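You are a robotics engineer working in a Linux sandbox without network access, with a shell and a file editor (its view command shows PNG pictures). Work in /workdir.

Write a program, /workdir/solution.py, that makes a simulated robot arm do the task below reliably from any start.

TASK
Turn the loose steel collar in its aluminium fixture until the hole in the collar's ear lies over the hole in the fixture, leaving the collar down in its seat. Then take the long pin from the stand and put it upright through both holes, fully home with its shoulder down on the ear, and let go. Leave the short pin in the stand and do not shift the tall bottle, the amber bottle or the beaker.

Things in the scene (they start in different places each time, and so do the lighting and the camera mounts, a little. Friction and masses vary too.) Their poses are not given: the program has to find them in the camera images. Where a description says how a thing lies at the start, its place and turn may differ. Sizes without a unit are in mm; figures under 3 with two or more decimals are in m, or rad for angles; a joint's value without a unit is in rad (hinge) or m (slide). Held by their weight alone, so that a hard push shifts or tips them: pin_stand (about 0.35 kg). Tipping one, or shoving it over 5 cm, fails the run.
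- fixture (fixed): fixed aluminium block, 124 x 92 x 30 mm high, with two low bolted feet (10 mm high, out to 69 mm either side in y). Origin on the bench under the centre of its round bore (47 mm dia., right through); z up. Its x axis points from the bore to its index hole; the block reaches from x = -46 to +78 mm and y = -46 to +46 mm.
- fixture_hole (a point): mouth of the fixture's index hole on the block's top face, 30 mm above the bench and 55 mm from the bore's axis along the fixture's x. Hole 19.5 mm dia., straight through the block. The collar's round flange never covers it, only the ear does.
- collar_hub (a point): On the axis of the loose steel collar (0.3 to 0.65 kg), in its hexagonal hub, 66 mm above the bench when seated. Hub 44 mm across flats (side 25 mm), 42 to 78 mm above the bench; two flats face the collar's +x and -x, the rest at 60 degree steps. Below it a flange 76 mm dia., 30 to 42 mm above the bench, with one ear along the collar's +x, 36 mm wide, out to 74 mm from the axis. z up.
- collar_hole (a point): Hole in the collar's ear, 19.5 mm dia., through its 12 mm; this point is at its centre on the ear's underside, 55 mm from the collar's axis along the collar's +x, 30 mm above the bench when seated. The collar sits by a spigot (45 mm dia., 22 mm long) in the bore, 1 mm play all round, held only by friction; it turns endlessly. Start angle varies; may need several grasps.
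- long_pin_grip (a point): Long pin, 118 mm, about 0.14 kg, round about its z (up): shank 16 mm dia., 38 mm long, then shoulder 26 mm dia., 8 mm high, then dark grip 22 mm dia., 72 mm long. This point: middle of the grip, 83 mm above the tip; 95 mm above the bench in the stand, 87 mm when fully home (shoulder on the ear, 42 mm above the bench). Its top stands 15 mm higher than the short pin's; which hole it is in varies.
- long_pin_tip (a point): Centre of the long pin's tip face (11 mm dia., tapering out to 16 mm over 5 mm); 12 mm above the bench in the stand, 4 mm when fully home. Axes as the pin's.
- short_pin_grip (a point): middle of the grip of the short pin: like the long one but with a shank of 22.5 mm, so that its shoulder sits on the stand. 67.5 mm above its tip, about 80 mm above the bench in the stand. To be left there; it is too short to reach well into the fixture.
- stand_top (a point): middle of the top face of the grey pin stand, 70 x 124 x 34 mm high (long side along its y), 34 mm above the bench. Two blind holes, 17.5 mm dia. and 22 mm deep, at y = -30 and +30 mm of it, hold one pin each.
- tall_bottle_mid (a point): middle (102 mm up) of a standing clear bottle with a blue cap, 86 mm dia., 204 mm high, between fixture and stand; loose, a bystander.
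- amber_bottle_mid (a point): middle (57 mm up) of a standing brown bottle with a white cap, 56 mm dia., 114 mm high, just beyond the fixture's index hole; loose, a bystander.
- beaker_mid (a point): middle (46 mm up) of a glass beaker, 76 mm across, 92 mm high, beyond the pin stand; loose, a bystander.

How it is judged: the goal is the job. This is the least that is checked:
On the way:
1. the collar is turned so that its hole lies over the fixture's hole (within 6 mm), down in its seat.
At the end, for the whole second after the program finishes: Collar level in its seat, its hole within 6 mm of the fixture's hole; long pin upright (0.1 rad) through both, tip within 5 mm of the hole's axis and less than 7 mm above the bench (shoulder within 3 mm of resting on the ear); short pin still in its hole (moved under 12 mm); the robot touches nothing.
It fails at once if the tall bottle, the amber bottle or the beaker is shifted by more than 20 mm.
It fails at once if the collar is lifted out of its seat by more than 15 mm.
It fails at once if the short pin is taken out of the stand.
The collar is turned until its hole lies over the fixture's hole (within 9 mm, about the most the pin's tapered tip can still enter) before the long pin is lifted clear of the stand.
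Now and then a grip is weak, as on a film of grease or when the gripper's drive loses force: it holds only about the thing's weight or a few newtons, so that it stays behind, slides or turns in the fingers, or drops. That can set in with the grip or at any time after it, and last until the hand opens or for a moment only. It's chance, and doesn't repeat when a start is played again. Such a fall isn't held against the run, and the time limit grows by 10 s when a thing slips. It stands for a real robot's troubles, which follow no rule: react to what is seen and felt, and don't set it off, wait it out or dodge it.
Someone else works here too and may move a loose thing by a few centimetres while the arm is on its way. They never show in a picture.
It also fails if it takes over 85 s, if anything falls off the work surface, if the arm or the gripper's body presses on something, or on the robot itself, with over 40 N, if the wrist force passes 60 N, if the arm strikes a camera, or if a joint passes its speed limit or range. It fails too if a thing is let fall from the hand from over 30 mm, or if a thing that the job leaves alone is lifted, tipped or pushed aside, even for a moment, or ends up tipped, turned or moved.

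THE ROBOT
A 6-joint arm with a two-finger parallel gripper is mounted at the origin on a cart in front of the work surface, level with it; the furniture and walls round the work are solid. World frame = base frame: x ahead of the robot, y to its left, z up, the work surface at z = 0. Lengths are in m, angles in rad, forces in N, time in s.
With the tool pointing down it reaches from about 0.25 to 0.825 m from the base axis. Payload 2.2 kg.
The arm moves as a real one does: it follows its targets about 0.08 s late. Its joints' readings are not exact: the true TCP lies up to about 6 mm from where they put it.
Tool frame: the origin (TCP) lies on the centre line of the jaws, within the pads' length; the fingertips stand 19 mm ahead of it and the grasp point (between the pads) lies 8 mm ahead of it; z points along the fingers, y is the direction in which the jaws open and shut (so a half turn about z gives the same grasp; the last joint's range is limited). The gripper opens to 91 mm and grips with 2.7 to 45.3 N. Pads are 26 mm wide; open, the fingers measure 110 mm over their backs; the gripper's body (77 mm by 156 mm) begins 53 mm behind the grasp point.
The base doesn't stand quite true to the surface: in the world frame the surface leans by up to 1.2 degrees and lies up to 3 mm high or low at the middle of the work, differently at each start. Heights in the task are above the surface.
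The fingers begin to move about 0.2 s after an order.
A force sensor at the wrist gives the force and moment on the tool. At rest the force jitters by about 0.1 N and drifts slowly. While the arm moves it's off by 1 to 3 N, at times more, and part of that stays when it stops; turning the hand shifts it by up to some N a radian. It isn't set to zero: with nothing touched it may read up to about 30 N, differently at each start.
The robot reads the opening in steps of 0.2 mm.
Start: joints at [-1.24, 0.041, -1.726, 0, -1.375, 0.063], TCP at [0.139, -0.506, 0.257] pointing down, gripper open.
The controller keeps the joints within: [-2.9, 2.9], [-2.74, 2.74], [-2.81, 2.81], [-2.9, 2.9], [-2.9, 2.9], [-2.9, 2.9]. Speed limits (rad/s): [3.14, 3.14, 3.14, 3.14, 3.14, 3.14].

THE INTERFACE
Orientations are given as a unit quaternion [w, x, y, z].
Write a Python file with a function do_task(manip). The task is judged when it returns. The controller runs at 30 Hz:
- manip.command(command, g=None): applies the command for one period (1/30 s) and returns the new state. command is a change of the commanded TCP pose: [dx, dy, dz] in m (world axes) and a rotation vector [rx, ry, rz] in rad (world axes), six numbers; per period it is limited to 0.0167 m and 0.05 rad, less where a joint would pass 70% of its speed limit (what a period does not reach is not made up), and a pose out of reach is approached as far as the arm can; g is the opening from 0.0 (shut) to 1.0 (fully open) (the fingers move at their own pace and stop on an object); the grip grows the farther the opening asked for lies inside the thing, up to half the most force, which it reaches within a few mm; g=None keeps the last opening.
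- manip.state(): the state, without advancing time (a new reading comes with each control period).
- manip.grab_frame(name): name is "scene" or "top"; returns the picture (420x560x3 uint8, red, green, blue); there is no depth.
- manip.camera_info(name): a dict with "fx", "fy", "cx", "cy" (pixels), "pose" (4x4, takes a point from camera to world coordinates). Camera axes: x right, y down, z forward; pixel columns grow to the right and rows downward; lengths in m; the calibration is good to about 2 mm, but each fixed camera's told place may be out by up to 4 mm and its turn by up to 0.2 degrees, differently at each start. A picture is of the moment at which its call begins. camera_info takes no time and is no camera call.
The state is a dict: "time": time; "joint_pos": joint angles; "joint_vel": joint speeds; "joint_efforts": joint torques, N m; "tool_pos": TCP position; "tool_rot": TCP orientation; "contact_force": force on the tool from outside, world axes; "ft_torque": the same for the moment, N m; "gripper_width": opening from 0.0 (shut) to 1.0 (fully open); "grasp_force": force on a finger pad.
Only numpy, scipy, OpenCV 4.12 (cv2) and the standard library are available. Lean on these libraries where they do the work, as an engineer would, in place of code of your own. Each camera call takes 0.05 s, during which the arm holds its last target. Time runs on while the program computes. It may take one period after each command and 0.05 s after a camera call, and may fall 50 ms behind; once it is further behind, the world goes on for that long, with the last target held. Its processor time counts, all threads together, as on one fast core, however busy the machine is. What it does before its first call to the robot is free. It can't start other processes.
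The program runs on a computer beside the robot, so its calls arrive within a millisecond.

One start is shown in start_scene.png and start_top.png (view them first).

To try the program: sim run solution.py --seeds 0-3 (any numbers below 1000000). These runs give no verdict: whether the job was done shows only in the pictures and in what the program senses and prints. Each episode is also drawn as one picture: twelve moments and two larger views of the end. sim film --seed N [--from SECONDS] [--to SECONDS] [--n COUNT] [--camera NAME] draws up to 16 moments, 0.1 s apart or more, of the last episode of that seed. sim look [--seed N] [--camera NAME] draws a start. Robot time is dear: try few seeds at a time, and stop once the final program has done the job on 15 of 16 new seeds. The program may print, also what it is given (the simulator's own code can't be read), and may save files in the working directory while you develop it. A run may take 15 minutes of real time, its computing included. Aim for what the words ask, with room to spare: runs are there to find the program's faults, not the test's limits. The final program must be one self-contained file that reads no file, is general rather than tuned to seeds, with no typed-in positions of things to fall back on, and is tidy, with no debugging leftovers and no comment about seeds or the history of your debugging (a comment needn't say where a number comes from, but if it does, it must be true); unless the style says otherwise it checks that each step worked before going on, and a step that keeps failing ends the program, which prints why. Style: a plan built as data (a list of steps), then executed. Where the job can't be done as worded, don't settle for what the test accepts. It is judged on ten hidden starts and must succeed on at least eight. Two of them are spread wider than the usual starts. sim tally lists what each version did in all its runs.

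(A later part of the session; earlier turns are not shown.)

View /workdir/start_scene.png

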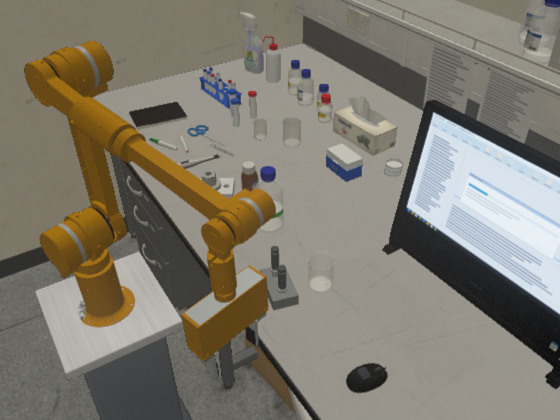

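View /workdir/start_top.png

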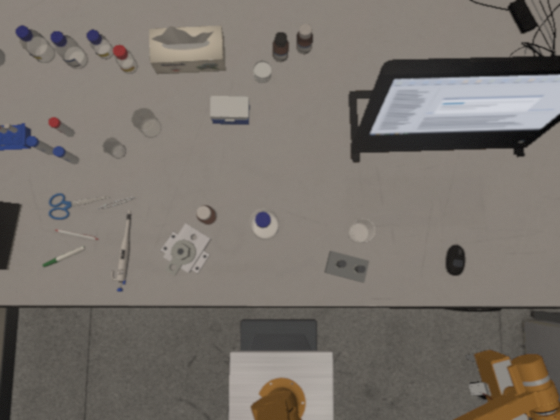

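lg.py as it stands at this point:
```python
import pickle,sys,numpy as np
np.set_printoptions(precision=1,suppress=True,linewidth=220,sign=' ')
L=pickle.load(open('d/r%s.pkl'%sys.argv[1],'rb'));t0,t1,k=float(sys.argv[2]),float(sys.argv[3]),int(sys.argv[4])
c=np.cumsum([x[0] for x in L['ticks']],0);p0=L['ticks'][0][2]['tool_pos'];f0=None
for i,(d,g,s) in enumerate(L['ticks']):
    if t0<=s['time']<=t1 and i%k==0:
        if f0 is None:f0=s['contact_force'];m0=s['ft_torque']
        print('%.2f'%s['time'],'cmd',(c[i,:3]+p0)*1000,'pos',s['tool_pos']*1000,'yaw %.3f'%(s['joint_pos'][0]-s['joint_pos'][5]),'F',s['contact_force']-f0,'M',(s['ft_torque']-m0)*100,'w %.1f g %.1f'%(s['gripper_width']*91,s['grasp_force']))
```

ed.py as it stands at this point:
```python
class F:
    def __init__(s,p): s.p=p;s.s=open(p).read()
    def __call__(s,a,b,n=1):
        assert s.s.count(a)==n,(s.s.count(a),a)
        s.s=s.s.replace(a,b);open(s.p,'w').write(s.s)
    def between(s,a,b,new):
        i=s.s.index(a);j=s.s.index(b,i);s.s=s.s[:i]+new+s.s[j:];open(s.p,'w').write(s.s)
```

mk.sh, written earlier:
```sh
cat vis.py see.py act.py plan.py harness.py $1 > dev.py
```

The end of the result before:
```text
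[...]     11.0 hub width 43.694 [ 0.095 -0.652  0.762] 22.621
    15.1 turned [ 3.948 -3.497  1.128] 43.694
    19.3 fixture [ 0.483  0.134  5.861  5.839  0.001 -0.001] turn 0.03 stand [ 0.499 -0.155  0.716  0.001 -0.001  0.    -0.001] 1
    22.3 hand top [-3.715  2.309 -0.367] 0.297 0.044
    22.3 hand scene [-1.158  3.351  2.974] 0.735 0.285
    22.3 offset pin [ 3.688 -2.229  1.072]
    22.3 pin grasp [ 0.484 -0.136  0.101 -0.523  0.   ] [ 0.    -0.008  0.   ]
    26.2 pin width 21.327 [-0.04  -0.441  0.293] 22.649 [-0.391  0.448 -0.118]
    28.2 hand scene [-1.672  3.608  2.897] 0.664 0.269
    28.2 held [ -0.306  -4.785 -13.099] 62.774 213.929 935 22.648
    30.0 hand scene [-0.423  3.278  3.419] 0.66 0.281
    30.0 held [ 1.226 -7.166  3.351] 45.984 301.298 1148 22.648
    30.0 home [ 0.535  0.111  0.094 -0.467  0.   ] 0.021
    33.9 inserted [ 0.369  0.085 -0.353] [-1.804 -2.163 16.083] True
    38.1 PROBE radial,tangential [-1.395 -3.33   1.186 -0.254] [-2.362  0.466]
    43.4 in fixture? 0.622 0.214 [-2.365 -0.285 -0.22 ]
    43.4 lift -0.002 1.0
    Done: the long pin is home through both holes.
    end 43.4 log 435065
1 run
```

```bash
cd /workdir; python3 lg.py 435065 31.6 38.2 3
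```

```text
31.62 cmd [ 535.   111.5  139.3] pos [ 535.3  110.4  140.6] yaw -0.467 F [ 0.  0.  0.] M [ 0.  0.  0.] w 21.3 g 22.6
31.73 cmd [ 535.   111.5  136.8] pos [ 536.   110.6  140.4] yaw -0.467 F [ 0.4  0.6  0.2] M [ 0.7 -1.5 -0.2] w 21.3 g 22.6
31.82 cmd [ 535.   111.5  134.3] pos [ 535.8  110.6  138.3] yaw -0.467 F [-0.  -0.   0.2] M [ 0.6  0.6 -0.1] w 21.3 g 22.6
31.93 cmd [ 535.   111.5  131.8] pos [ 535.5  110.5  135.2] yaw -0.467 F [ 0.1 -0.1  0.4] M [-0.   1.2  1. ] w 21.3 g 22.6
32.02 cmd [ 535.   111.5  129.3] pos [ 535.4  110.4  132.3] yaw -0.467 F [ 0.7  0.1 -0.6] M [ 0.7  0.7  0.3] w 21.3 g 22.6
32.12 cmd [ 535.   111.5  126.8] pos [ 535.3  110.4  129.6] yaw -0.467 F [-0.2  0.2 -0.1] M [ 0.1  0.3 -0.3] w 21.3 g 22.6
32.23 cmd [ 535.   111.5  124.3] pos [ 535.3  110.4  127. ] yaw -0.467 F [-0.2 -0.1 -0.1] M [ 0.8 -0.8  1.2] w 21.3 g 22.6
32.33 cmd [ 535.   111.5  121.8] pos [ 535.4  110.4  124.5] yaw -0.467 F [ 0.4 -0.3  0.2] M [ 1.1 -2.5  0.4] w 21.3 g 22.6
32.42 cmd [ 535.   111.5  119.3] pos [ 535.3  110.6  122. ] yaw -0.467 F [-0.1  0.   0.2] M [-0.1 -4.3  0.9] w 21.3 g 22.6
32.52 cmd [ 535.   111.5  116.8] pos [ 535.3  110.9  119.5] yaw -0.467 F [ 0.2  0.2  0.5] M [-3.4 -6.5  0.7] w 21.3 g 22.6
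32.62 cmd [ 535.   111.5  114.3] pos [ 535.3  111.   117. ] yaw -0.467 F [-0.1 -0.2  0.1] M [-3.7 -8.7 -0. ] w 21.3 g 22.6
32.73 cmd [ 535.   111.5  111.8] pos [ 535.3  111.   114.5] yaw -0.466 F [ 0.3  0.1  0.3] M [-4.2 -9.4  0.2] w 21.3 g 22.6
32.83 cmd [ 535.   111.5  109.3] pos [ 535.2  111.1  112. ] yaw -0.467 F [ 0.7  0.1 -0. ] M [-4.1 -9.   0.5] w 21.3 g 22.6
32.92 cmd [ 535.   111.5  106.8] pos [ 535.2  111.   109.4] yaw -0.467 F [ 0.7 -0.4  0.5] M [-3.9 -8.7  0.5] w 21.3 g 22.6
33.02 cmd [ 535.   111.5  104.3] pos [ 535.2  111.   106.9] yaw -0.467 F [ 0.4 -0.2  0. ] M [ -3.8 -10.3   1. ] w 21.3 g 22.6
33.12 cmd [ 535.   111.5  101.8] pos [ 535.2  111.   104.4] yaw -0.467 F [-0.2 -0.2  0.4] M [ -4.1 -10.7   0.3] w 21.3 g 22.6
33.23 cmd [ 535.   111.5   99.3] pos [ 535.2  111.   101.9] yaw -0.467 F [-0.3  0.  -0.1] M [ -3.7 -10.1   0.5] w 21.3 g 22.6
33.33 cmd [ 535.   111.5   96.8] pos [ 535.2  111.    99.4] yaw -0.467 F [ 0.2  0.7  0.4] M [-4.  -8.7 -0.3] w 21.3 g 22.6
33.42 cmd [ 535.   111.5   94.3] pos [ 535.2  111.    96.9] yaw -0.467 F [ 0.1 -0.2  0.2] M [-3.4 -9.3 -0.5] w 21.3 g 22.6
33.52 cmd [ 535.   111.5   91.8] pos [ 535.2  111.    94.4] yaw -0.467 F [ 0.3 -0.   0.1] M [-3.  -7.7  0.6] w 21.3 g 22.6
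33.62 cmd [ 535.   111.4   91.5] pos [ 535.5  111.    93.8] yaw -0.467 F [-2.  -2.5 16.1] M [-38.7  39.6   1.7] w 21.3 g 22.6
33.73 cmd [ 534.8  111.2   92.6] pos [ 535.5  111.    93.8] yaw -0.467 F [-1.9 -2.1 15.8] M [-36.   42.4   1.8] w 21.3 g 22.6
33.83 cmd [ 534.6  111.    93.7] pos [ 535.5  111.    93.8] yaw -0.467 F [-2.  -2.1 15.8] M [-35.8  43.7   2.2] w 21.3 g 22.6
33.92 cmd [ 534.6  110.9   94.5] pos [ 535.5  111.    93.8] yaw -0.467 F [-1.9 -2.2 15.9] M [-36.5  44.    3. ] w 21.3 g 22.6
34.02 cmd [ 534.6  110.9   96.7] pos [ 535.5  111.1   93.9] yaw -0.467 F [-0.7 -1.2  8.5] M [-17.2  22.2   1.3] w 21.3 g 22.6
34.12 cmd [ 534.6  110.9   99.4] pos [ 534.9  110.9   94.3] yaw -0.467 F [ 1.1 -0.8  0.1] M [ -7.9 -22.5   0.6] w 21.3 g 22.6
34.23 cmd [ 534.6  110.9  101.5] pos [ 533.9  110.7   96.5] yaw -0.467 F [ 2.1  1.4 -0.4] M [ 30.9 -61.4   1.4] w 21.3 g 22.7
34.33 cmd [ 534.6  110.9  102. ] pos [ 533.6  110.7   99. ] yaw -0.466 F [ 3.8  1.9 -0.2] M [ 49.5 -90.7   1.2] w 21.3 g 22.7
34.42 cmd [ 534.6  110.9  102. ] pos [ 533.4  110.6  100.1] yaw -0.466 F [ 4.4  2.4 -0.9] M [  61.9 -107.     2.2] w 21.3 g 22.7
34.52 cmd [ 534.6  110.9  102. ] pos [ 533.3  110.6  100.4] yaw -0.466 F [ 4.6  2.2 -1. ] M [  64.3 -110.1    2.3] w 21.3 g 22.7
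34.62 cmd [ 534.6  110.9  102. ] pos [ 533.3  110.6  100.5] yaw -0.466 F [ 4.5  2.5 -1.2] M [  64.8 -109.1    1.4] w 21.3 g 22.7
34.73 cmd [ 534.8  111.   102. ] pos [ 533.3  110.6  100.5] yaw -0.466 F [ 4.6  2.5 -1.2] M [  64.3 -109.8    2.1] w 21.3 g 22.7
34.83 cmd [ 535.4  111.1  102. ] pos [ 533.3  110.6  100.5] yaw -0.466 F [ 4.1  1.9 -1.6] M [  59.9 -101.6    2.4] w 21.3 g 22.7
34.92 cmd [ 535.9  111.2  102. ] pos [ 533.8  110.7  101.6] yaw -0.467 F [ 2.4  1.6 -0.4] M [ 36.1 -68.    0.5] w 21.3 g 22.7
35.02 cmd [ 535.4  111.1  102. ] pos [ 534.2  110.8  102.5] yaw -0.467 F [ 1.5  0.5 -0. ] M [ 14.2 -38.3   0.9] w 21.3 g 22.7
35.12 cmd [ 534.8  111.   102. ] pos [ 534.2  110.8  102.5] yaw -0.467 F [ 1.5  0.4 -0. ] M [ 14.7 -37.8   1.2] w 21.3 g 22.7
35.23 cmd [ 534.2  110.8  102. ] pos [ 534.2  110.8  102.5] yaw -0.467 F [ 1.5  0.5  0. ] M [ 15.3 -38.2   0.6] w 21.3 g 22.7
35.33 cmd [ 533.6  110.7  102. ] pos [ 534.1  110.9  102.5] yaw -0.466 F [ 1.4  0.  -0.3] M [  2.7 -37.6   2. ] w 21.3 g 22.6
35.42 cmd [ 533.   110.6  102. ] pos [ 534.3  111.   103.3] yaw -0.466 F [ 0.6 -0.2 -0. ] M [  0.1 -20.7   0.1] w 21.3 g 22.6
35.52 cmd [ 532.4  110.5  102. ] pos [ 534.6  111.   104.5] yaw -0.466 F [ 0.1  0.4  0.1] M [-1.3 -1.   0.7] w 21.3 g 22.6
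35.62 cmd [ 531.8  110.4  102. ] pos [ 534.3  111.   105. ] yaw -0.466 F [ 0.8 -0.1  0.3] M [  0.3 -16.3   1.3] w 21.3 g 22.6
35.73 cmd [ 531.2  110.2  102. ] pos [ 533.3  110.7  104.8] yaw -0.466 F [ 3.   1.6  0.8] M [ 36.1 -79.2   1. ] w 21.3 g 22.7
35.83 cmd [ 530.7  110.1  102. ] pos [ 532.9  110.6  104.7] yaw -0.466 F [ 4.4  2.   0.8] M [  49.9 -102.7    1.8] w 21.3 g 22.7
35.92 cmd [ 530.1  110.   102. ] pos [ 532.5  110.5  104.5] yaw -0.466 F [ 5.2  2.6  1.2] M [  71.1 -124.4    0.5] w 21.3 g 22.7
36.02 cmd [ 529.5  109.9  102. ] pos [ 532.   110.6  104.6] yaw -0.466 F [ 6.   2.9  0.6] M [  73.  -142.5    1.3] w 21.3 g 22.7
36.12 cmd [ 529.4  109.9  102. ] pos [ 531.7  110.6  104.6] yaw -0.466 F [ 6.4  3.4  0.7] M [  84.4 -153.8    1.2] w 21.5 g 22.8
36.23 cmd [ 531.9  110.4  102. ] pos [ 531.6  110.6  104.6] yaw -0.466 F [ 6.3  3.5  0.7] M [  83.8 -150.7    1.4] w 21.5 g 22.8
36.33 cmd [ 532.2  110.8  102. ] pos [ 531.6  110.6  104.5] yaw -0.466 F [ 6.4  3.6  2. ] M [  82.3 -156.2    1. ] w 21.5 g 22.8
36.42 cmd [ 532.1  111.4  102. ] pos [ 531.6  110.6  104.5] yaw -0.466 F [ 6.4  3.5  2.2] M [  82.7 -155.5    2.2] w 21.5 g 22.8
36.52 cmd [ 531.9  112.   102. ] pos [ 531.6  110.6  104.5] yaw -0.466 F [ 6.5  3.5  2.1] M [  82.4 -156.     1.6] w 21.5 g 22.8
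36.62 cmd [ 531.8  112.6  102. ] pos [ 531.6  110.6  104.5] yaw -0.466 F [ 6.5  3.5  2.1] M [  81.6 -156.     1.2] w 21.5 g 22.8
36.73 cmd [ 531.7  113.2  102. ] pos [ 531.5  110.7  104.5] yaw -0.467 F [ 6.3  2.8  2.1] M [  67.  -151.8    1.6] w 21.5 g 22.7
36.83 cmd [ 531.6  113.8  102. ] pos [ 531.4  110.9  104.4] yaw -0.467 F [ 5.5  1.3  1.4] M [  32.5 -130.     1.6] w 21.5 g 22.7
36.92 cmd [ 531.4  114.4  102. ] pos [ 531.2  111.2  104.4] yaw -0.468 F [ 4.6  0.3  1. ] M [   8.9 -111.3    2.1] w 21.3 g 22.7
37.02 cmd [ 531.5  114.2  102. ] pos [ 531.   111.7  104. ] yaw -0.469 F [ 5.3 -0.4  1.6] M [  -1.1 -111.     1. ] w 21.3 g 22.7
37.12 cmd [ 531.6  113.6  102. ] pos [ 530.7  111.9  102.8] yaw -0.468 F [ 4.7 -0.   1.6] M [   5.9 -116.1    1.2] w 21.3 g 22.7
37.23 cmd [ 531.7  113.   102. ] pos [ 530.8  112.   102.2] yaw -0.468 F [ 4.3  0.   1.4] M [  -4.2 -103.2    1.6] w 21.3 g 22.7
37.33 cmd [ 531.9  112.4  102. ] pos [ 531.1  112.1  102. ] yaw -0.468 F [ 3.5 -0.3  0.9] M [-10.7 -85.7   0.5] w 21.3 g 22.7
37.42 cmd [ 532.   111.8  102. ] pos [ 531.1  112.1  102. ] yaw -0.468 F [ 3.7 -0.2  0.2] M [ -5.8 -89.2   1.3] w 21.3 g 22.7
37.52 cmd [ 532.1  111.2  102. ] pos [ 531.2  112.1  102.1] yaw -0.466 F [ 3.6 -0.1 -0.1] M [ -6.4 -84.5   0.7] w 21.3 g 22.7
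37.62 cmd [ 532.2  110.6  102. ] pos [ 531.3  112.1  102.2] yaw -0.465 F [ 3.2 -0.3 -0.4] M [ -7.1 -77.8   1.2] w 21.3 g 22.7
37.73 cmd [ 532.3  110.   102. ] pos [ 531.5  112.   102.4] yaw -0.464 F [ 2.9  0.4 -0.6] M [  7.8 -71.4  -0.5] w 21.3 g 22.7
37.83 cmd [ 532.5  109.5  102. ] pos [ 531.8  111.3  102.5] yaw -0.464 F [ 2.1  1.2  0.1] M [ 25.8 -59.5  -0.5] w 21.3 g 22.7
37.92 cmd [ 532.6  108.9  102. ] pos [ 532.1  110.6  102.7] yaw -0.464 F [ 2.8  2.9 -0.3] M [ 63.7 -63.3  -0.2] w 21.5 g 22.7
38.02 cmd [ 532.6  108.9  102. ] pos [ 532.5  110.   102.8] yaw -0.464 F [ 2.4  5.3 -0.8] M [124.5 -63.7   0.9] w 21.5 g 22.7
38.12 cmd [ 532.2  110.9  102. ] pos [ 532.5  109.9  102.9] yaw -0.464 F [ 2.4  5.3 -0.7] M [125.5 -61.3  -0.1] w 21.5 g 22.7
```

```bash
cd /workdir; python3 - <<'E'
from ed import F
a=F('act.py');p=F('plan.py')
a("        return np.linalg.solve(normal, total)\n","        return np.linalg.solve(normal, total) + FINGERS_SHORT * heading(bearing(point))\n")
a('''# ---------------------------------------------------------------- what the robot knows
''','''# ---------------------------------------------------------------- what the robot knows

FINGERS_SHORT = 1.8 * MM    # by touch, the fingers work this much nearer the base than the hand's box is seen

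''')
a("speed=0.025, force=5.0","speed=0.02, force=5.0")
p("top[2] - 30 * MM, 0.02, 3.5","top[2] - 30 * MM, force=3.5")
h=F('harness.py')
h("def note(*a): print(","QUIET=('hand','long?')\ndef note(*a):\n  if a[0] not in QUIET: print(")
h("        k=int(","        g=[s['time'] for c,_,s in LOG['ticks'] if 15<s['gripper_width']*91<50 and 0<s['grasp_force']<15];print('weak ticks',len(g),np.round(g[::5],1))\n        k=int(")
E
sh mk.sh; sim run dev.py --seeds 6-9 | grep -v drawn; sim tally
```

```text
seed 6: ran (38.04 s, 1.18 s of it while the program computed)
  peaks (forces smoothed over 0.04 s; joint_speed as a share of its limit): {'wrist_N': 8.26, 'joint_speed': 0.43}
  printed:
    3.9 fixture [0.533 0.345 6.131 6.772 0.    0.   ] turn -0.642 stand [ 0.651 -0.027 -0.397  0.     0.     0.    -0.   ] 1
    6.5 offset fixture [5.705 2.264 3.53 ]
    6.5 grasp [0.539 0.347 0.078 1.012 0.   ] -0.642 -0.642
    11.0 hub width 43.868 [-0.396  0.231  0.23 ] 22.581
    12.2 turned [ 0.08  -0.776  0.372] 43.868
    15.7 fixture [ 0.533  0.345  6.134  6.131  0.001 -0.001] turn 0.01 stand [ 0.651 -0.027 -0.397 -0.    -0.     0.    -0.   ] 1
    18.9 offset pin [ 5.47  -0.02   2.002]
    18.9 pin grasp [ 0.668  0.     0.102 -1.63   0.   ] [ 0.    -0.008  0.   ]
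    24.1 pin width 21.327 [ 0.247 -0.012  0.159] 22.649 [-0.413  0.273 -0.024]
    26.1 held [ -3.83  -10.103   7.226] 90.713 374.953 521 22.649
    28.1 held [-0.244 -9.493 11.982] 72.352 371.068 1036 22.649
    28.1 home [ 0.595  0.338  0.097 -0.152  0.   ] 0.023
    32.9 inserted [ 0.582 -0.134 -0.907] [-2.415 -1.413  8.819] True
    36.6 in fixture? 0.434 0.119 [ 0.748 -1.086  0.06 ]
    36.6 lift 0.0 0.991
    Done: the long pin is home through both holes.
    weak ticks 1 [24.]
    end 36.6 log 430901
seed 7: ran (41.22 s, 1.25 s of it while the program computed)
  peaks (forces smoothed over 0.04 s; joint_speed as a share of its limit): {'wrist_N': 11.23, 'joint_speed': 0.43}
  printed:
    3.9 fixture [ 0.427 -0.144  5.956  7.843 -0.    -0.001] turn -1.873 stand [ 0.61   0.216  0.042 -0.002 -0.002 -0.001 -0.001] 0
    6.9 offset fixture [ 6.538 -1.433 -0.971]
    6.9 grasp [ 0.434 -0.145  0.073 -0.011  0.   ] -1.873 -1.873
    11.3 hub width 43.868 [0.279 0.175 0.424] 22.53
    14.2 turned [-0.152 -0.347  0.396] 43.868
    19.4 fixture [ 0.427 -0.144  5.957  5.966 -0.     0.   ] turn -0.013 stand [ 0.61   0.216  0.042 -0.002 -0.002 -0.001 -0.001] 0
    22.1 offset pin [6.548 1.56  5.193]
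    22.1 pin grasp [0.616 0.186 0.105 1.243 0.   ] [ 0.    -0.008  0.   ]
    26.5 pin width 21.5 [-0.122 -0.049 -0.036] 22.605 [-0.286 -0.536 -0.04 ]
    28.4 held [  7.655 -11.293 -18.495] 45.713 470.771 337 22.605
    31.0 held [ -0.168  -8.072 -22.65 ] 102.247 474.758 1308 22.605
    31.0 home [ 0.484 -0.162  0.091 -0.332  0.   ] 0.02
    35.7 inserted [ 0.111  0.174 -0.5  ] [-1.484  0.584 12.249] True
    39.8 in fixture? 0.489 0.151 [-0.137  0.704 -0.023]
    39.8 lift 0.0 1.0
    Done: the long pin is home through both holes.
    weak ticks 2 [26.4]
    end 39.8 log 415944
seed 8: ran (40.78 s, 1.15 s of it while the program computed)
  peaks (forces smoothed over 0.04 s; joint_speed as a share of its limit): {'wrist_N': 7.79, 'joint_speed': 0.51}
  printed:
    3.9 fixture [ 0.492  0.34   0.345  1.897  0.001 -0.   ] turn -1.546 stand [ 0.452 -0.066  0.194 -0.     0.     0.001  0.   ] 0
    6.4 offset fixture [ 4.717  5.225 -0.413]
    6.4 grasp [0.497 0.345 0.074 0.326 0.   ] -1.546 -1.546
    10.7 hub width 43.694 [ 0.02   0.14  -0.045] 22.645
    13.1 turned [0.093 0.02  0.461] 43.694
    17.6 fixture [ 0.492  0.34   0.347  0.333 -0.    -0.001] turn 0.026 stand [ 0.452 -0.066  0.198 -0.     0.     0.001  0.001] 0
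    20.4 offset pin [6.24  1.422 1.131]
    20.4 pin grasp [ 0.464 -0.094  0.101  1.411  0.   ] [ 0.    -0.008  0.   ]
    25.6 pin width 21.327 [-0.166  0.19   0.416] 22.627 [-0.474 -0.056 -0.047]
    27.5 held [  3.025  -9.922 -14.194] 111.134 447.018 445 22.629
    30.6 held [ 0.637 -9.495 20.034] 87.644 403.803 1026 22.629
    30.6 home [0.55  0.363 0.093 0.334 0.   ] 0.023
    35.7 inserted [ 0.455  0.267 -1.781] [-0.904 -0.544  8.949] True
    39.3 in fixture? 0.321 0.194 [0.919 0.06  0.108]
    39.3 lift 0.002 1.0
    Done: the long pin is home through both holes.
    weak ticks 2 [10.6]
    end 39.3 log 412024
seed 9: ran (39.45 s, 1.25 s of it while the program computed)
  peaks (forces smoothed over 0.04 s; joint_speed as a share of its limit): {'wrist_N': 12.77, 'joint_speed': 0.42}
  printed:
    3.9 fixture [ 0.441 -0.197  0.334  0.958  0.001  0.001] turn -0.629 stand [ 0.471  0.168  0.348  0.     0.     0.    -0.   ] 1
    7.2 offset fixture [ 1.921 -2.493  4.316]
    7.2 grasp [ 0.442 -0.2    0.078 -0.613  0.   ] -0.629 -0.629
    11.4 hub width 43.868 [1.965 2.005 1.132] 22.558
    12.6 turned [-0.207 -0.64   0.33 ] 43.694
    17.1 fixture [ 0.44  -0.197  0.332  0.316  0.    -0.001] turn 0.031 stand [ 0.471  0.168  0.348  0.    -0.     0.    -0.   ] 1
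    19.3 offset pin [1.012 0.781 0.187]
    19.3 pin grasp [ 0.462  0.196  0.1   -0.868  0.   ] [ 0.    -0.008  0.   ]
    24.2 pin width 21.327 [-0.235 -0.246  0.151] 22.645 [0.345 0.568 1.134]
    26.1 held [ -3.376 -11.01  -15.979] 70.724 327.584 736 22.643
    28.5 held [-0.433 -8.496 22.539] 153.442 540.204 1290 22.643
    28.5 home [ 0.497 -0.182  0.097  0.297  0.   ] 0.023
    33.8 inserted [-0.049  0.184 -1.413] [-2.103  2.307 13.683] True
    38.0 in fixture? 0.467 0.131 [1.321 2.481 0.163]
    38.0 lift 0.0 1.0
    Done: the long pin is home through both holes.
    weak ticks 2 [11.3]
    end 38.0 log 416538
4 run
version 1, probe.py: 4 runs, on seeds 0-3; peak wrist force 0 N, highest fall 0 mm, largest shift of a thing to be left alone 1 mm
version 2, probe2.py: 2 runs, on seeds 4-5; peak wrist force 1 N, highest fall 0 mm, largest shift of a thing to be left alone 0 mm
version 3, dev.py: 2 runs, on seeds 4-5; peak wrist force 16 N, highest fall 0 mm, largest shift of a thing to be left alone 3 mm
version 4, dev.py: 6 runs, on seeds 6-11; peak wrist force 10 N, highest fall 0 mm, largest shift of a thing to be left alone 7 mm
version 5, dev.py: 1 runs, on seeds 10; peak wrist force 14 N, highest fall 0 mm, largest shift of a thing to be left alone 4 mm
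version 6, dev.py: 4 runs, on seeds 6-9; peak wrist force 13 N, highest fall 0 mm, largest shift of a thing to be left alone 5 mm
The program as it stands hasn't run.
```

```bash
cd /workdir; python3 lg.py 430901 23.4 25.6 2; python3 lg.py 415944 26 27.8 2;  cat > t7.py <<'E'
exec(open('replay.py').read())
import sys
def note(*a):pass
V=[]
for k in sys.argv[1:]:
    job=Job(Fake(k));b=job.bench;at(job,3.2);b.photograph();b.see_fixture();b.see_bottles();b.see_stand();s0=b.stand;L=b.long_hole or 0;v0=b.views;T0=(b.tall,b.amber)
    at(job,999);b.photograph();b.see_bottles();p=Patch(b.top,b.views[b.top],stand_model(s0,L,b.top))
    s,_=p.fit(lambda x:stand_model(x,L,b.top,False),s0,[.0015]*2+[.03]+[.0015]*4)
    print(k,'stand',(s-s0)[:3]*1000,'short',(stand_holes(s)-stand_holes(s0))[1-L]*1000,'bottles',(b.tall-T0[0])*1000,(b.amber-T0[1])*1000)
E
python3 t7.py 430901 415944 412024 416538 435065
```

```text
23.53 cmd [ 668.     0.9  101.4] pos [ 668.     0.4  102. ] yaw -1.630 F [ 0.  0.  0.] M [ 0.  0.  0.] w 49.9 g 0.0
23.60 cmd [ 668.     0.9  101.4] pos [ 668.     0.5  102. ] yaw -1.630 F [ 0.1 -0.   0.1] M [ 1.   0.2 -0.3] w 49.9 g 0.0
23.67 cmd [ 668.     0.9  101.4] pos [ 668.     0.5  102. ] yaw -1.629 F [-0.  0. -0.] M [-0.  -0.4  0.3] w 49.9 g 0.0
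23.73 cmd [ 668.     0.9  101.4] pos [ 668.     0.5  102. ] yaw -1.629 F [-0.1 -0.   0. ] M [-0.2  0.2  0.1] w 48.7 g 0.0
23.80 cmd [ 668.     0.9  101.4] pos [ 668.     0.5  102. ] yaw -1.629 F [ 0.1  0.1  0.1] M [ 0.4  0.4  0.6] w 43.2 g 0.0
23.87 cmd [ 668.     0.9  101.4] pos [ 668.     0.5  102. ] yaw -1.629 F [ 0.1  0.1  0.1] M [ 0.   0.4  0.5] w 36.2 g 0.0
23.93 cmd [ 668.     0.9  101.4] pos [ 668.     0.5  102. ] yaw -1.629 F [ 0.1 -0.  -0.1] M [ 0.2  0.4  0.8] w 29.0 g 0.0
24.00 cmd [ 668.     0.9  101.4] pos [ 668.     0.5  102. ] yaw -1.629 F [ 1.9  0.2 -0.4] M [ 0.9 -2.3 -0.3] w 21.7 g 5.2
24.07 cmd [ 668.     0.9  101.4] pos [ 668.     0.5  102. ] yaw -1.629 F [ 0.2  0.   0.4] M [ 0.2 -3.   0.6] w 21.3 g 22.6
24.13 cmd [ 668.     0.9  101.4] pos [ 668.     0.5  102. ] yaw -1.629 F [ 0.2  0.1  0.1] M [ 0.2 -1.3 -0.3] w 21.3 g 22.6
24.20 cmd [ 668.     0.9  102. ] pos [ 668.     0.5  102. ] yaw -1.629 F [ 0.3  0.  -0. ] M [ 0.3 -2.2  0.1] w 21.3 g 22.6
24.27 cmd [ 668.     0.9  103.8] pos [ 668.     0.5  102. ] yaw -1.629 F [ 0.1  0.1  0.1] M [ 0.4 -1.8  0.7] w 21.3 g 22.6
24.33 cmd [ 668.     0.9  106.5] pos [ 668.     0.5  102. ] yaw -1.629 F [ 0.2 -0.1  0.1] M [-0.  -2.   0.3] w 21.3 g 22.6
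24.40 cmd [ 668.     0.9  109.8] pos [ 667.2    0.5  102.2] yaw -1.629 F [ 1.8  0.  -2.4] M [ -1.8 -36.4   0.5] w 21.3 g 22.7
24.47 cmd [ 668.     0.9  113.5] pos [ 665.8    0.4  104.1] yaw -1.629 F [ 0.6  0.3 -2.7] M [  3.6 -25.8  -0.1] w 21.3 g 22.7
24.53 cmd [ 668.     0.9  117.3] pos [ 664.6    0.4  107.5] yaw -1.629 F [ 0.3  0.4 -1.9] M [  5.2 -19.2  -0.5] w 21.3 g 22.7
24.60 cmd [ 668.     0.9  120.9] pos [ 664.9    0.4  112.6] yaw -1.629 F [ 0.1  0.7 -1.2] M [ 0.  -0.5 -0.9] w 21.3 g 22.6
24.67 cmd [ 668.     0.9  124.3] pos [ 665.9    0.4  118. ] yaw -1.629 F [-0.4  1.3 -1.9] M [-0.1 -0.4  0.5] w 21.3 g 22.6
24.73 cmd [ 668.     0.9  126.9] pos [ 666.8    0.5  122.8] yaw -1.629 F [-1.   0.2 -1.1] M [ 0.5 -1.2 -0.2] w 21.3 g 22.6
24.80 cmd [ 668.     0.9  128.7] pos [ 667.4    0.5  126.5] yaw -1.629 F [-0.8 -0.3 -1.4] M [ 0.2 -1.  -0.3] w 21.3 g 22.6
24.87 cmd [ 668.     0.9  129.4] pos [ 667.7    0.5  128.9] yaw -1.629 F [ 0.2  0.1 -1.7] M [-0.3 -1.1 -0.1] w 21.3 g 22.6
24.93 cmd [ 668.     0.9  131.4] pos [ 667.9    0.5  130. ] yaw -1.629 F [ 0.7 -0.2 -1.6] M [-0.2 -1.9  0.3] w 21.3 g 22.6
25.00 cmd [ 668.     0.9  136.9] pos [ 667.5    0.5  131.5] yaw -1.629 F [ 0.4 -0.4 -2.5] M [ 0.3 -0.6 -0. ] w 21.3 g 22.6
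25.07 cmd [ 668.     0.9  145.2] pos [ 667.1    0.5  135.9] yaw -1.629 F [ 0.6  1.  -2.5] M [-1.1 -0.5 -0.5] w 21.3 g 22.6
25.13 cmd [ 668.     0.9  155.5] pos [ 667.2    0.5  144. ] yaw -1.629 F [ 0.7  1.  -1.6] M [ 0.5 -0.5 -0.4] w 21.3 g 22.6
25.20 cmd [ 668.     0.9  167.1] pos [ 667.6    0.5  154.8] yaw -1.629 F [ 0.6  1.7 -1.8] M [-0.3 -1.3 -0.6] w 21.3 g 22.6
25.27 cmd [ 668.     0.9  179.2] pos [ 668.     0.6  167.1] yaw -1.629 F [ 1.1 -0.7 -1.4] M [ 1.  -0.6 -0.4] w 21.3 g 22.6
25.33 cmd [ 668.     0.9  191.2] pos [ 668.3    0.6  179.7] yaw -1.629 F [-0.  -0.8  0.2] M [-0.1 -1.4 -0.1] w 21.3 g 22.6
25.40 cmd [ 668.     0.9  202.3] pos [ 668.4    0.6  192. ] yaw -1.629 F [ 0.1 -0.1 -1.9] M [ 1.   0.1  0. ] w 21.3 g 22.6
25.47 cmd [ 668.     0.9  211.6] pos [ 668.5    0.6  203.4] yaw -1.629 F [ 0.8  0.1 -0.6] M [-1.2  0.2  0. ] w 21.3 g 22.6
25.53 cmd [ 668.     0.9  218.6] pos [ 668.6    0.6  213. ] yaw -1.629 F [ 1.6 -0.9 -1.8] M [ 0.1 -1.8 -0.9] w 21.3 g 22.6
25.60 cmd [ 668.     0.9  222.5] pos [ 668.7    0.6  220.2] yaw -1.629 F [-0.2 -0.9 -1.2] M [-0.  -0.7 -0.7] w 21.3 g 22.6
26.02 cmd [ 615.4  186.1  104.5] pos [ 615.5  185.3  105.1] yaw 1.242 F [ 0.  0.  0.] M [ 0.  0.  0.] w 49.9 g 0.0
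26.08 cmd [ 615.4  186.1  104.5] pos [ 615.5  185.3  105.1] yaw 1.242 F [ 0.   0.   0.2] M [ 0.1 -0.2 -0.5] w 49.9 g 0.0
26.15 cmd [ 615.4  186.1  104.5] pos [ 615.5  185.3  105.1] yaw 1.242 F [-0.   0.1  0.1] M [ 0.2 -0.4 -0.9] w 46.3 g 0.0
26.22 cmd [ 615.4  186.1  104.5] pos [ 615.5  185.3  105.2] yaw 1.242 F [ 0. -0.  0.] M [ 0.4 -0.6 -1.3] w 39.7 g 0.0
26.28 cmd [ 615.4  186.1  104.5] pos [ 615.5  185.3  105.1] yaw 1.242 F [-0.2  0.1  0.2] M [-0.5 -0.4 -1.2] w 32.6 g 0.0
26.35 cmd [ 615.4  186.1  104.5] pos [ 615.5  185.3  105.1] yaw 1.242 F [-0.  0. -0.] M [-0.  -0.6 -0.3] w 25.3 g 0.0
26.42 cmd [ 615.4  186.1  104.5] pos [ 615.5  185.3  105.2] yaw 1.242 F [ 0.  -0.1  0.1] M [-0.2 -1.7 -0.9] w 21.5 g 22.6
26.48 cmd [ 615.4  186.1  104.5] pos [ 615.5  185.3  105.2] yaw 1.242 F [ 0.  -0.   0.1] M [-0.7 -2.1 -0.6] w 21.5 g 22.6
26.55 cmd [ 615.4  186.1  105.2] pos [ 615.5  185.3  105.2] yaw 1.242 F [ 0.  -0.   0.2] M [-1.  -2.1  0.1] w 21.5 g 22.6
26.62 cmd [ 615.4  186.1  107. ] pos [ 615.5  185.3  105.2] yaw 1.242 F [ 0.1 -0.1  0.2] M [-1.1 -2.4 -0.2] w 21.5 g 22.6
26.68 cmd [ 615.4  186.1  109.7] pos [ 615.5  185.3  105.2] yaw 1.242 F [ 0.1  0.   0.1] M [-0.9 -2.1 -0.4] w 21.5 g 22.6
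26.75 cmd [ 615.4  186.1  113. ] pos [ 614.8  185.   105.6] yaw 1.242 F [ 1.1  0.4 -1.4] M [  4.4 -26.1  -1.2] w 21.5 g 22.6
26.82 cmd [ 615.4  186.1  116.6] pos [ 613.4  184.5  107.6] yaw 1.242 F [ 0.3  1.1 -1.3] M [  9.1 -20.4  -1.7] w 21.5 g 22.6
26.88 cmd [ 615.4  186.1  120.5] pos [ 612.3  184.1  111. ] yaw 1.242 F [ 0.8 -0.3 -1.1] M [  6.7 -14.4  -0.9] w 21.5 g 22.6
26.95 cmd [ 615.4  186.1  124.1] pos [ 612.6  184.3  116. ] yaw 1.242 F [-0.1 -0.9 -2.3] M [-1.3  0.1 -0.6] w 21.5 g 22.6
27.02 cmd [ 615.4  186.1  127.4] pos [ 613.4  184.9  121.4] yaw 1.243 F [ 0.2 -0.  -2. ] M [-3.5  5.3 -1.1] w 21.5 g 22.6
27.08 cmd [ 615.4  186.1  130.1] pos [ 614.3  185.3  126. ] yaw 1.243 F [ 0.  -0.2 -1.2] M [-0.1 -1.9 -0.7] w 21.5 g 22.6
27.15 cmd [ 615.4  186.1  131.9] pos [ 614.8  185.6  129.7] yaw 1.243 F [ 0.3 -0.7 -1. ] M [ 0.7 -1.3 -0. ] w 21.5 g 22.6
27.22 cmd [ 615.4  186.1  132.5] pos [ 615.1  185.7  132.1] yaw 1.243 F [ 0.7 -0.4 -1.6] M [-0.1 -2.  -0.6] w 21.5 g 22.6
27.28 cmd [ 615.4  186.1  134.5] pos [ 615.3  185.8  133.2] yaw 1.243 F [ 0.4 -0.1 -1.6] M [-0.2 -2.8 -0.6] w 21.5 g 22.6
27.35 cmd [ 615.4  186.1  139.8] pos [ 614.9  185.6  134.7] yaw 1.243 F [ 0.3  0.2 -2.3] M [-0.4 -1.8 -1.8] w 21.5 g 22.6
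27.42 cmd [ 615.4  186.1  147.8] pos [ 614.5  185.5  139. ] yaw 1.243 F [ 0.2  0.  -2.3] M [-0.3 -0.9 -0.9] w 21.5 g 22.6
27.48 cmd [ 615.4  186.1  157.8] pos [ 614.6  185.5  146.8] yaw 1.243 F [-0.9  0.4 -1.8] M [-0.4 -0.8 -0.3] w 21.5 g 22.6
27.55 cmd [ 615.4  186.1  169. ] pos [ 615.   185.7  157.2] yaw 1.243 F [ 0.6 -0.4 -2. ] M [-0.7 -2.6 -0.6] w 21.5 g 22.6
27.62 cmd [ 615.4  186.1  180.7] pos [ 615.3  185.8  169. ] yaw 1.243 F [ 0.4  0.2 -1.5] M [-0.4 -1.4 -0.2] w 21.5 g 22.6
27.68 cmd [ 615.4  186.1  192.3] pos [ 615.6  185.9  181.2] yaw 1.243 F [ 0.5 -0.4 -1.7] M [ 0.4 -1.5 -1.2] w 21.5 g 22.6
27.75 cmd [ 615.4  186.1  203. ] pos [ 615.7  185.9  193.1] yaw 1.243 F [-0.8 -0.  -0.7] M [-0.3 -1.7 -0.8] w 21.5 g 22.6
430901 stand [-1.718  1.179 28.817] short [-1.648 -0.455  0.   ] bottles [-0.108 -0.113  0.   ] [0.054 0.031 0.   ]
415944 stand [ -2.149  -0.708 -37.685] short [-1.063 -0.471  0.   ] bottles [ 0.21  -0.369  0.   ] [ 0.082 -0.054  0.   ]
412024 stand [ -2.049  -0.707 -68.704] short [-1.708  0.928  0.   ] bottles [0.193 0.155 0.   ] [0.099 0.033 0.   ]
416538 stand [-2.372 -0.384 39.125] short [-1.124 -1.448  0.   ] bottles [-0.041  0.257  0.   ] [-0.046  0.105  0.   ]
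435065 stand [-2.782  0.709 27.736] short [-2.308  1.786  0.   ] bottles [-17.272   1.117   0.   ] [-0.237 -0.112  0.   ]
```

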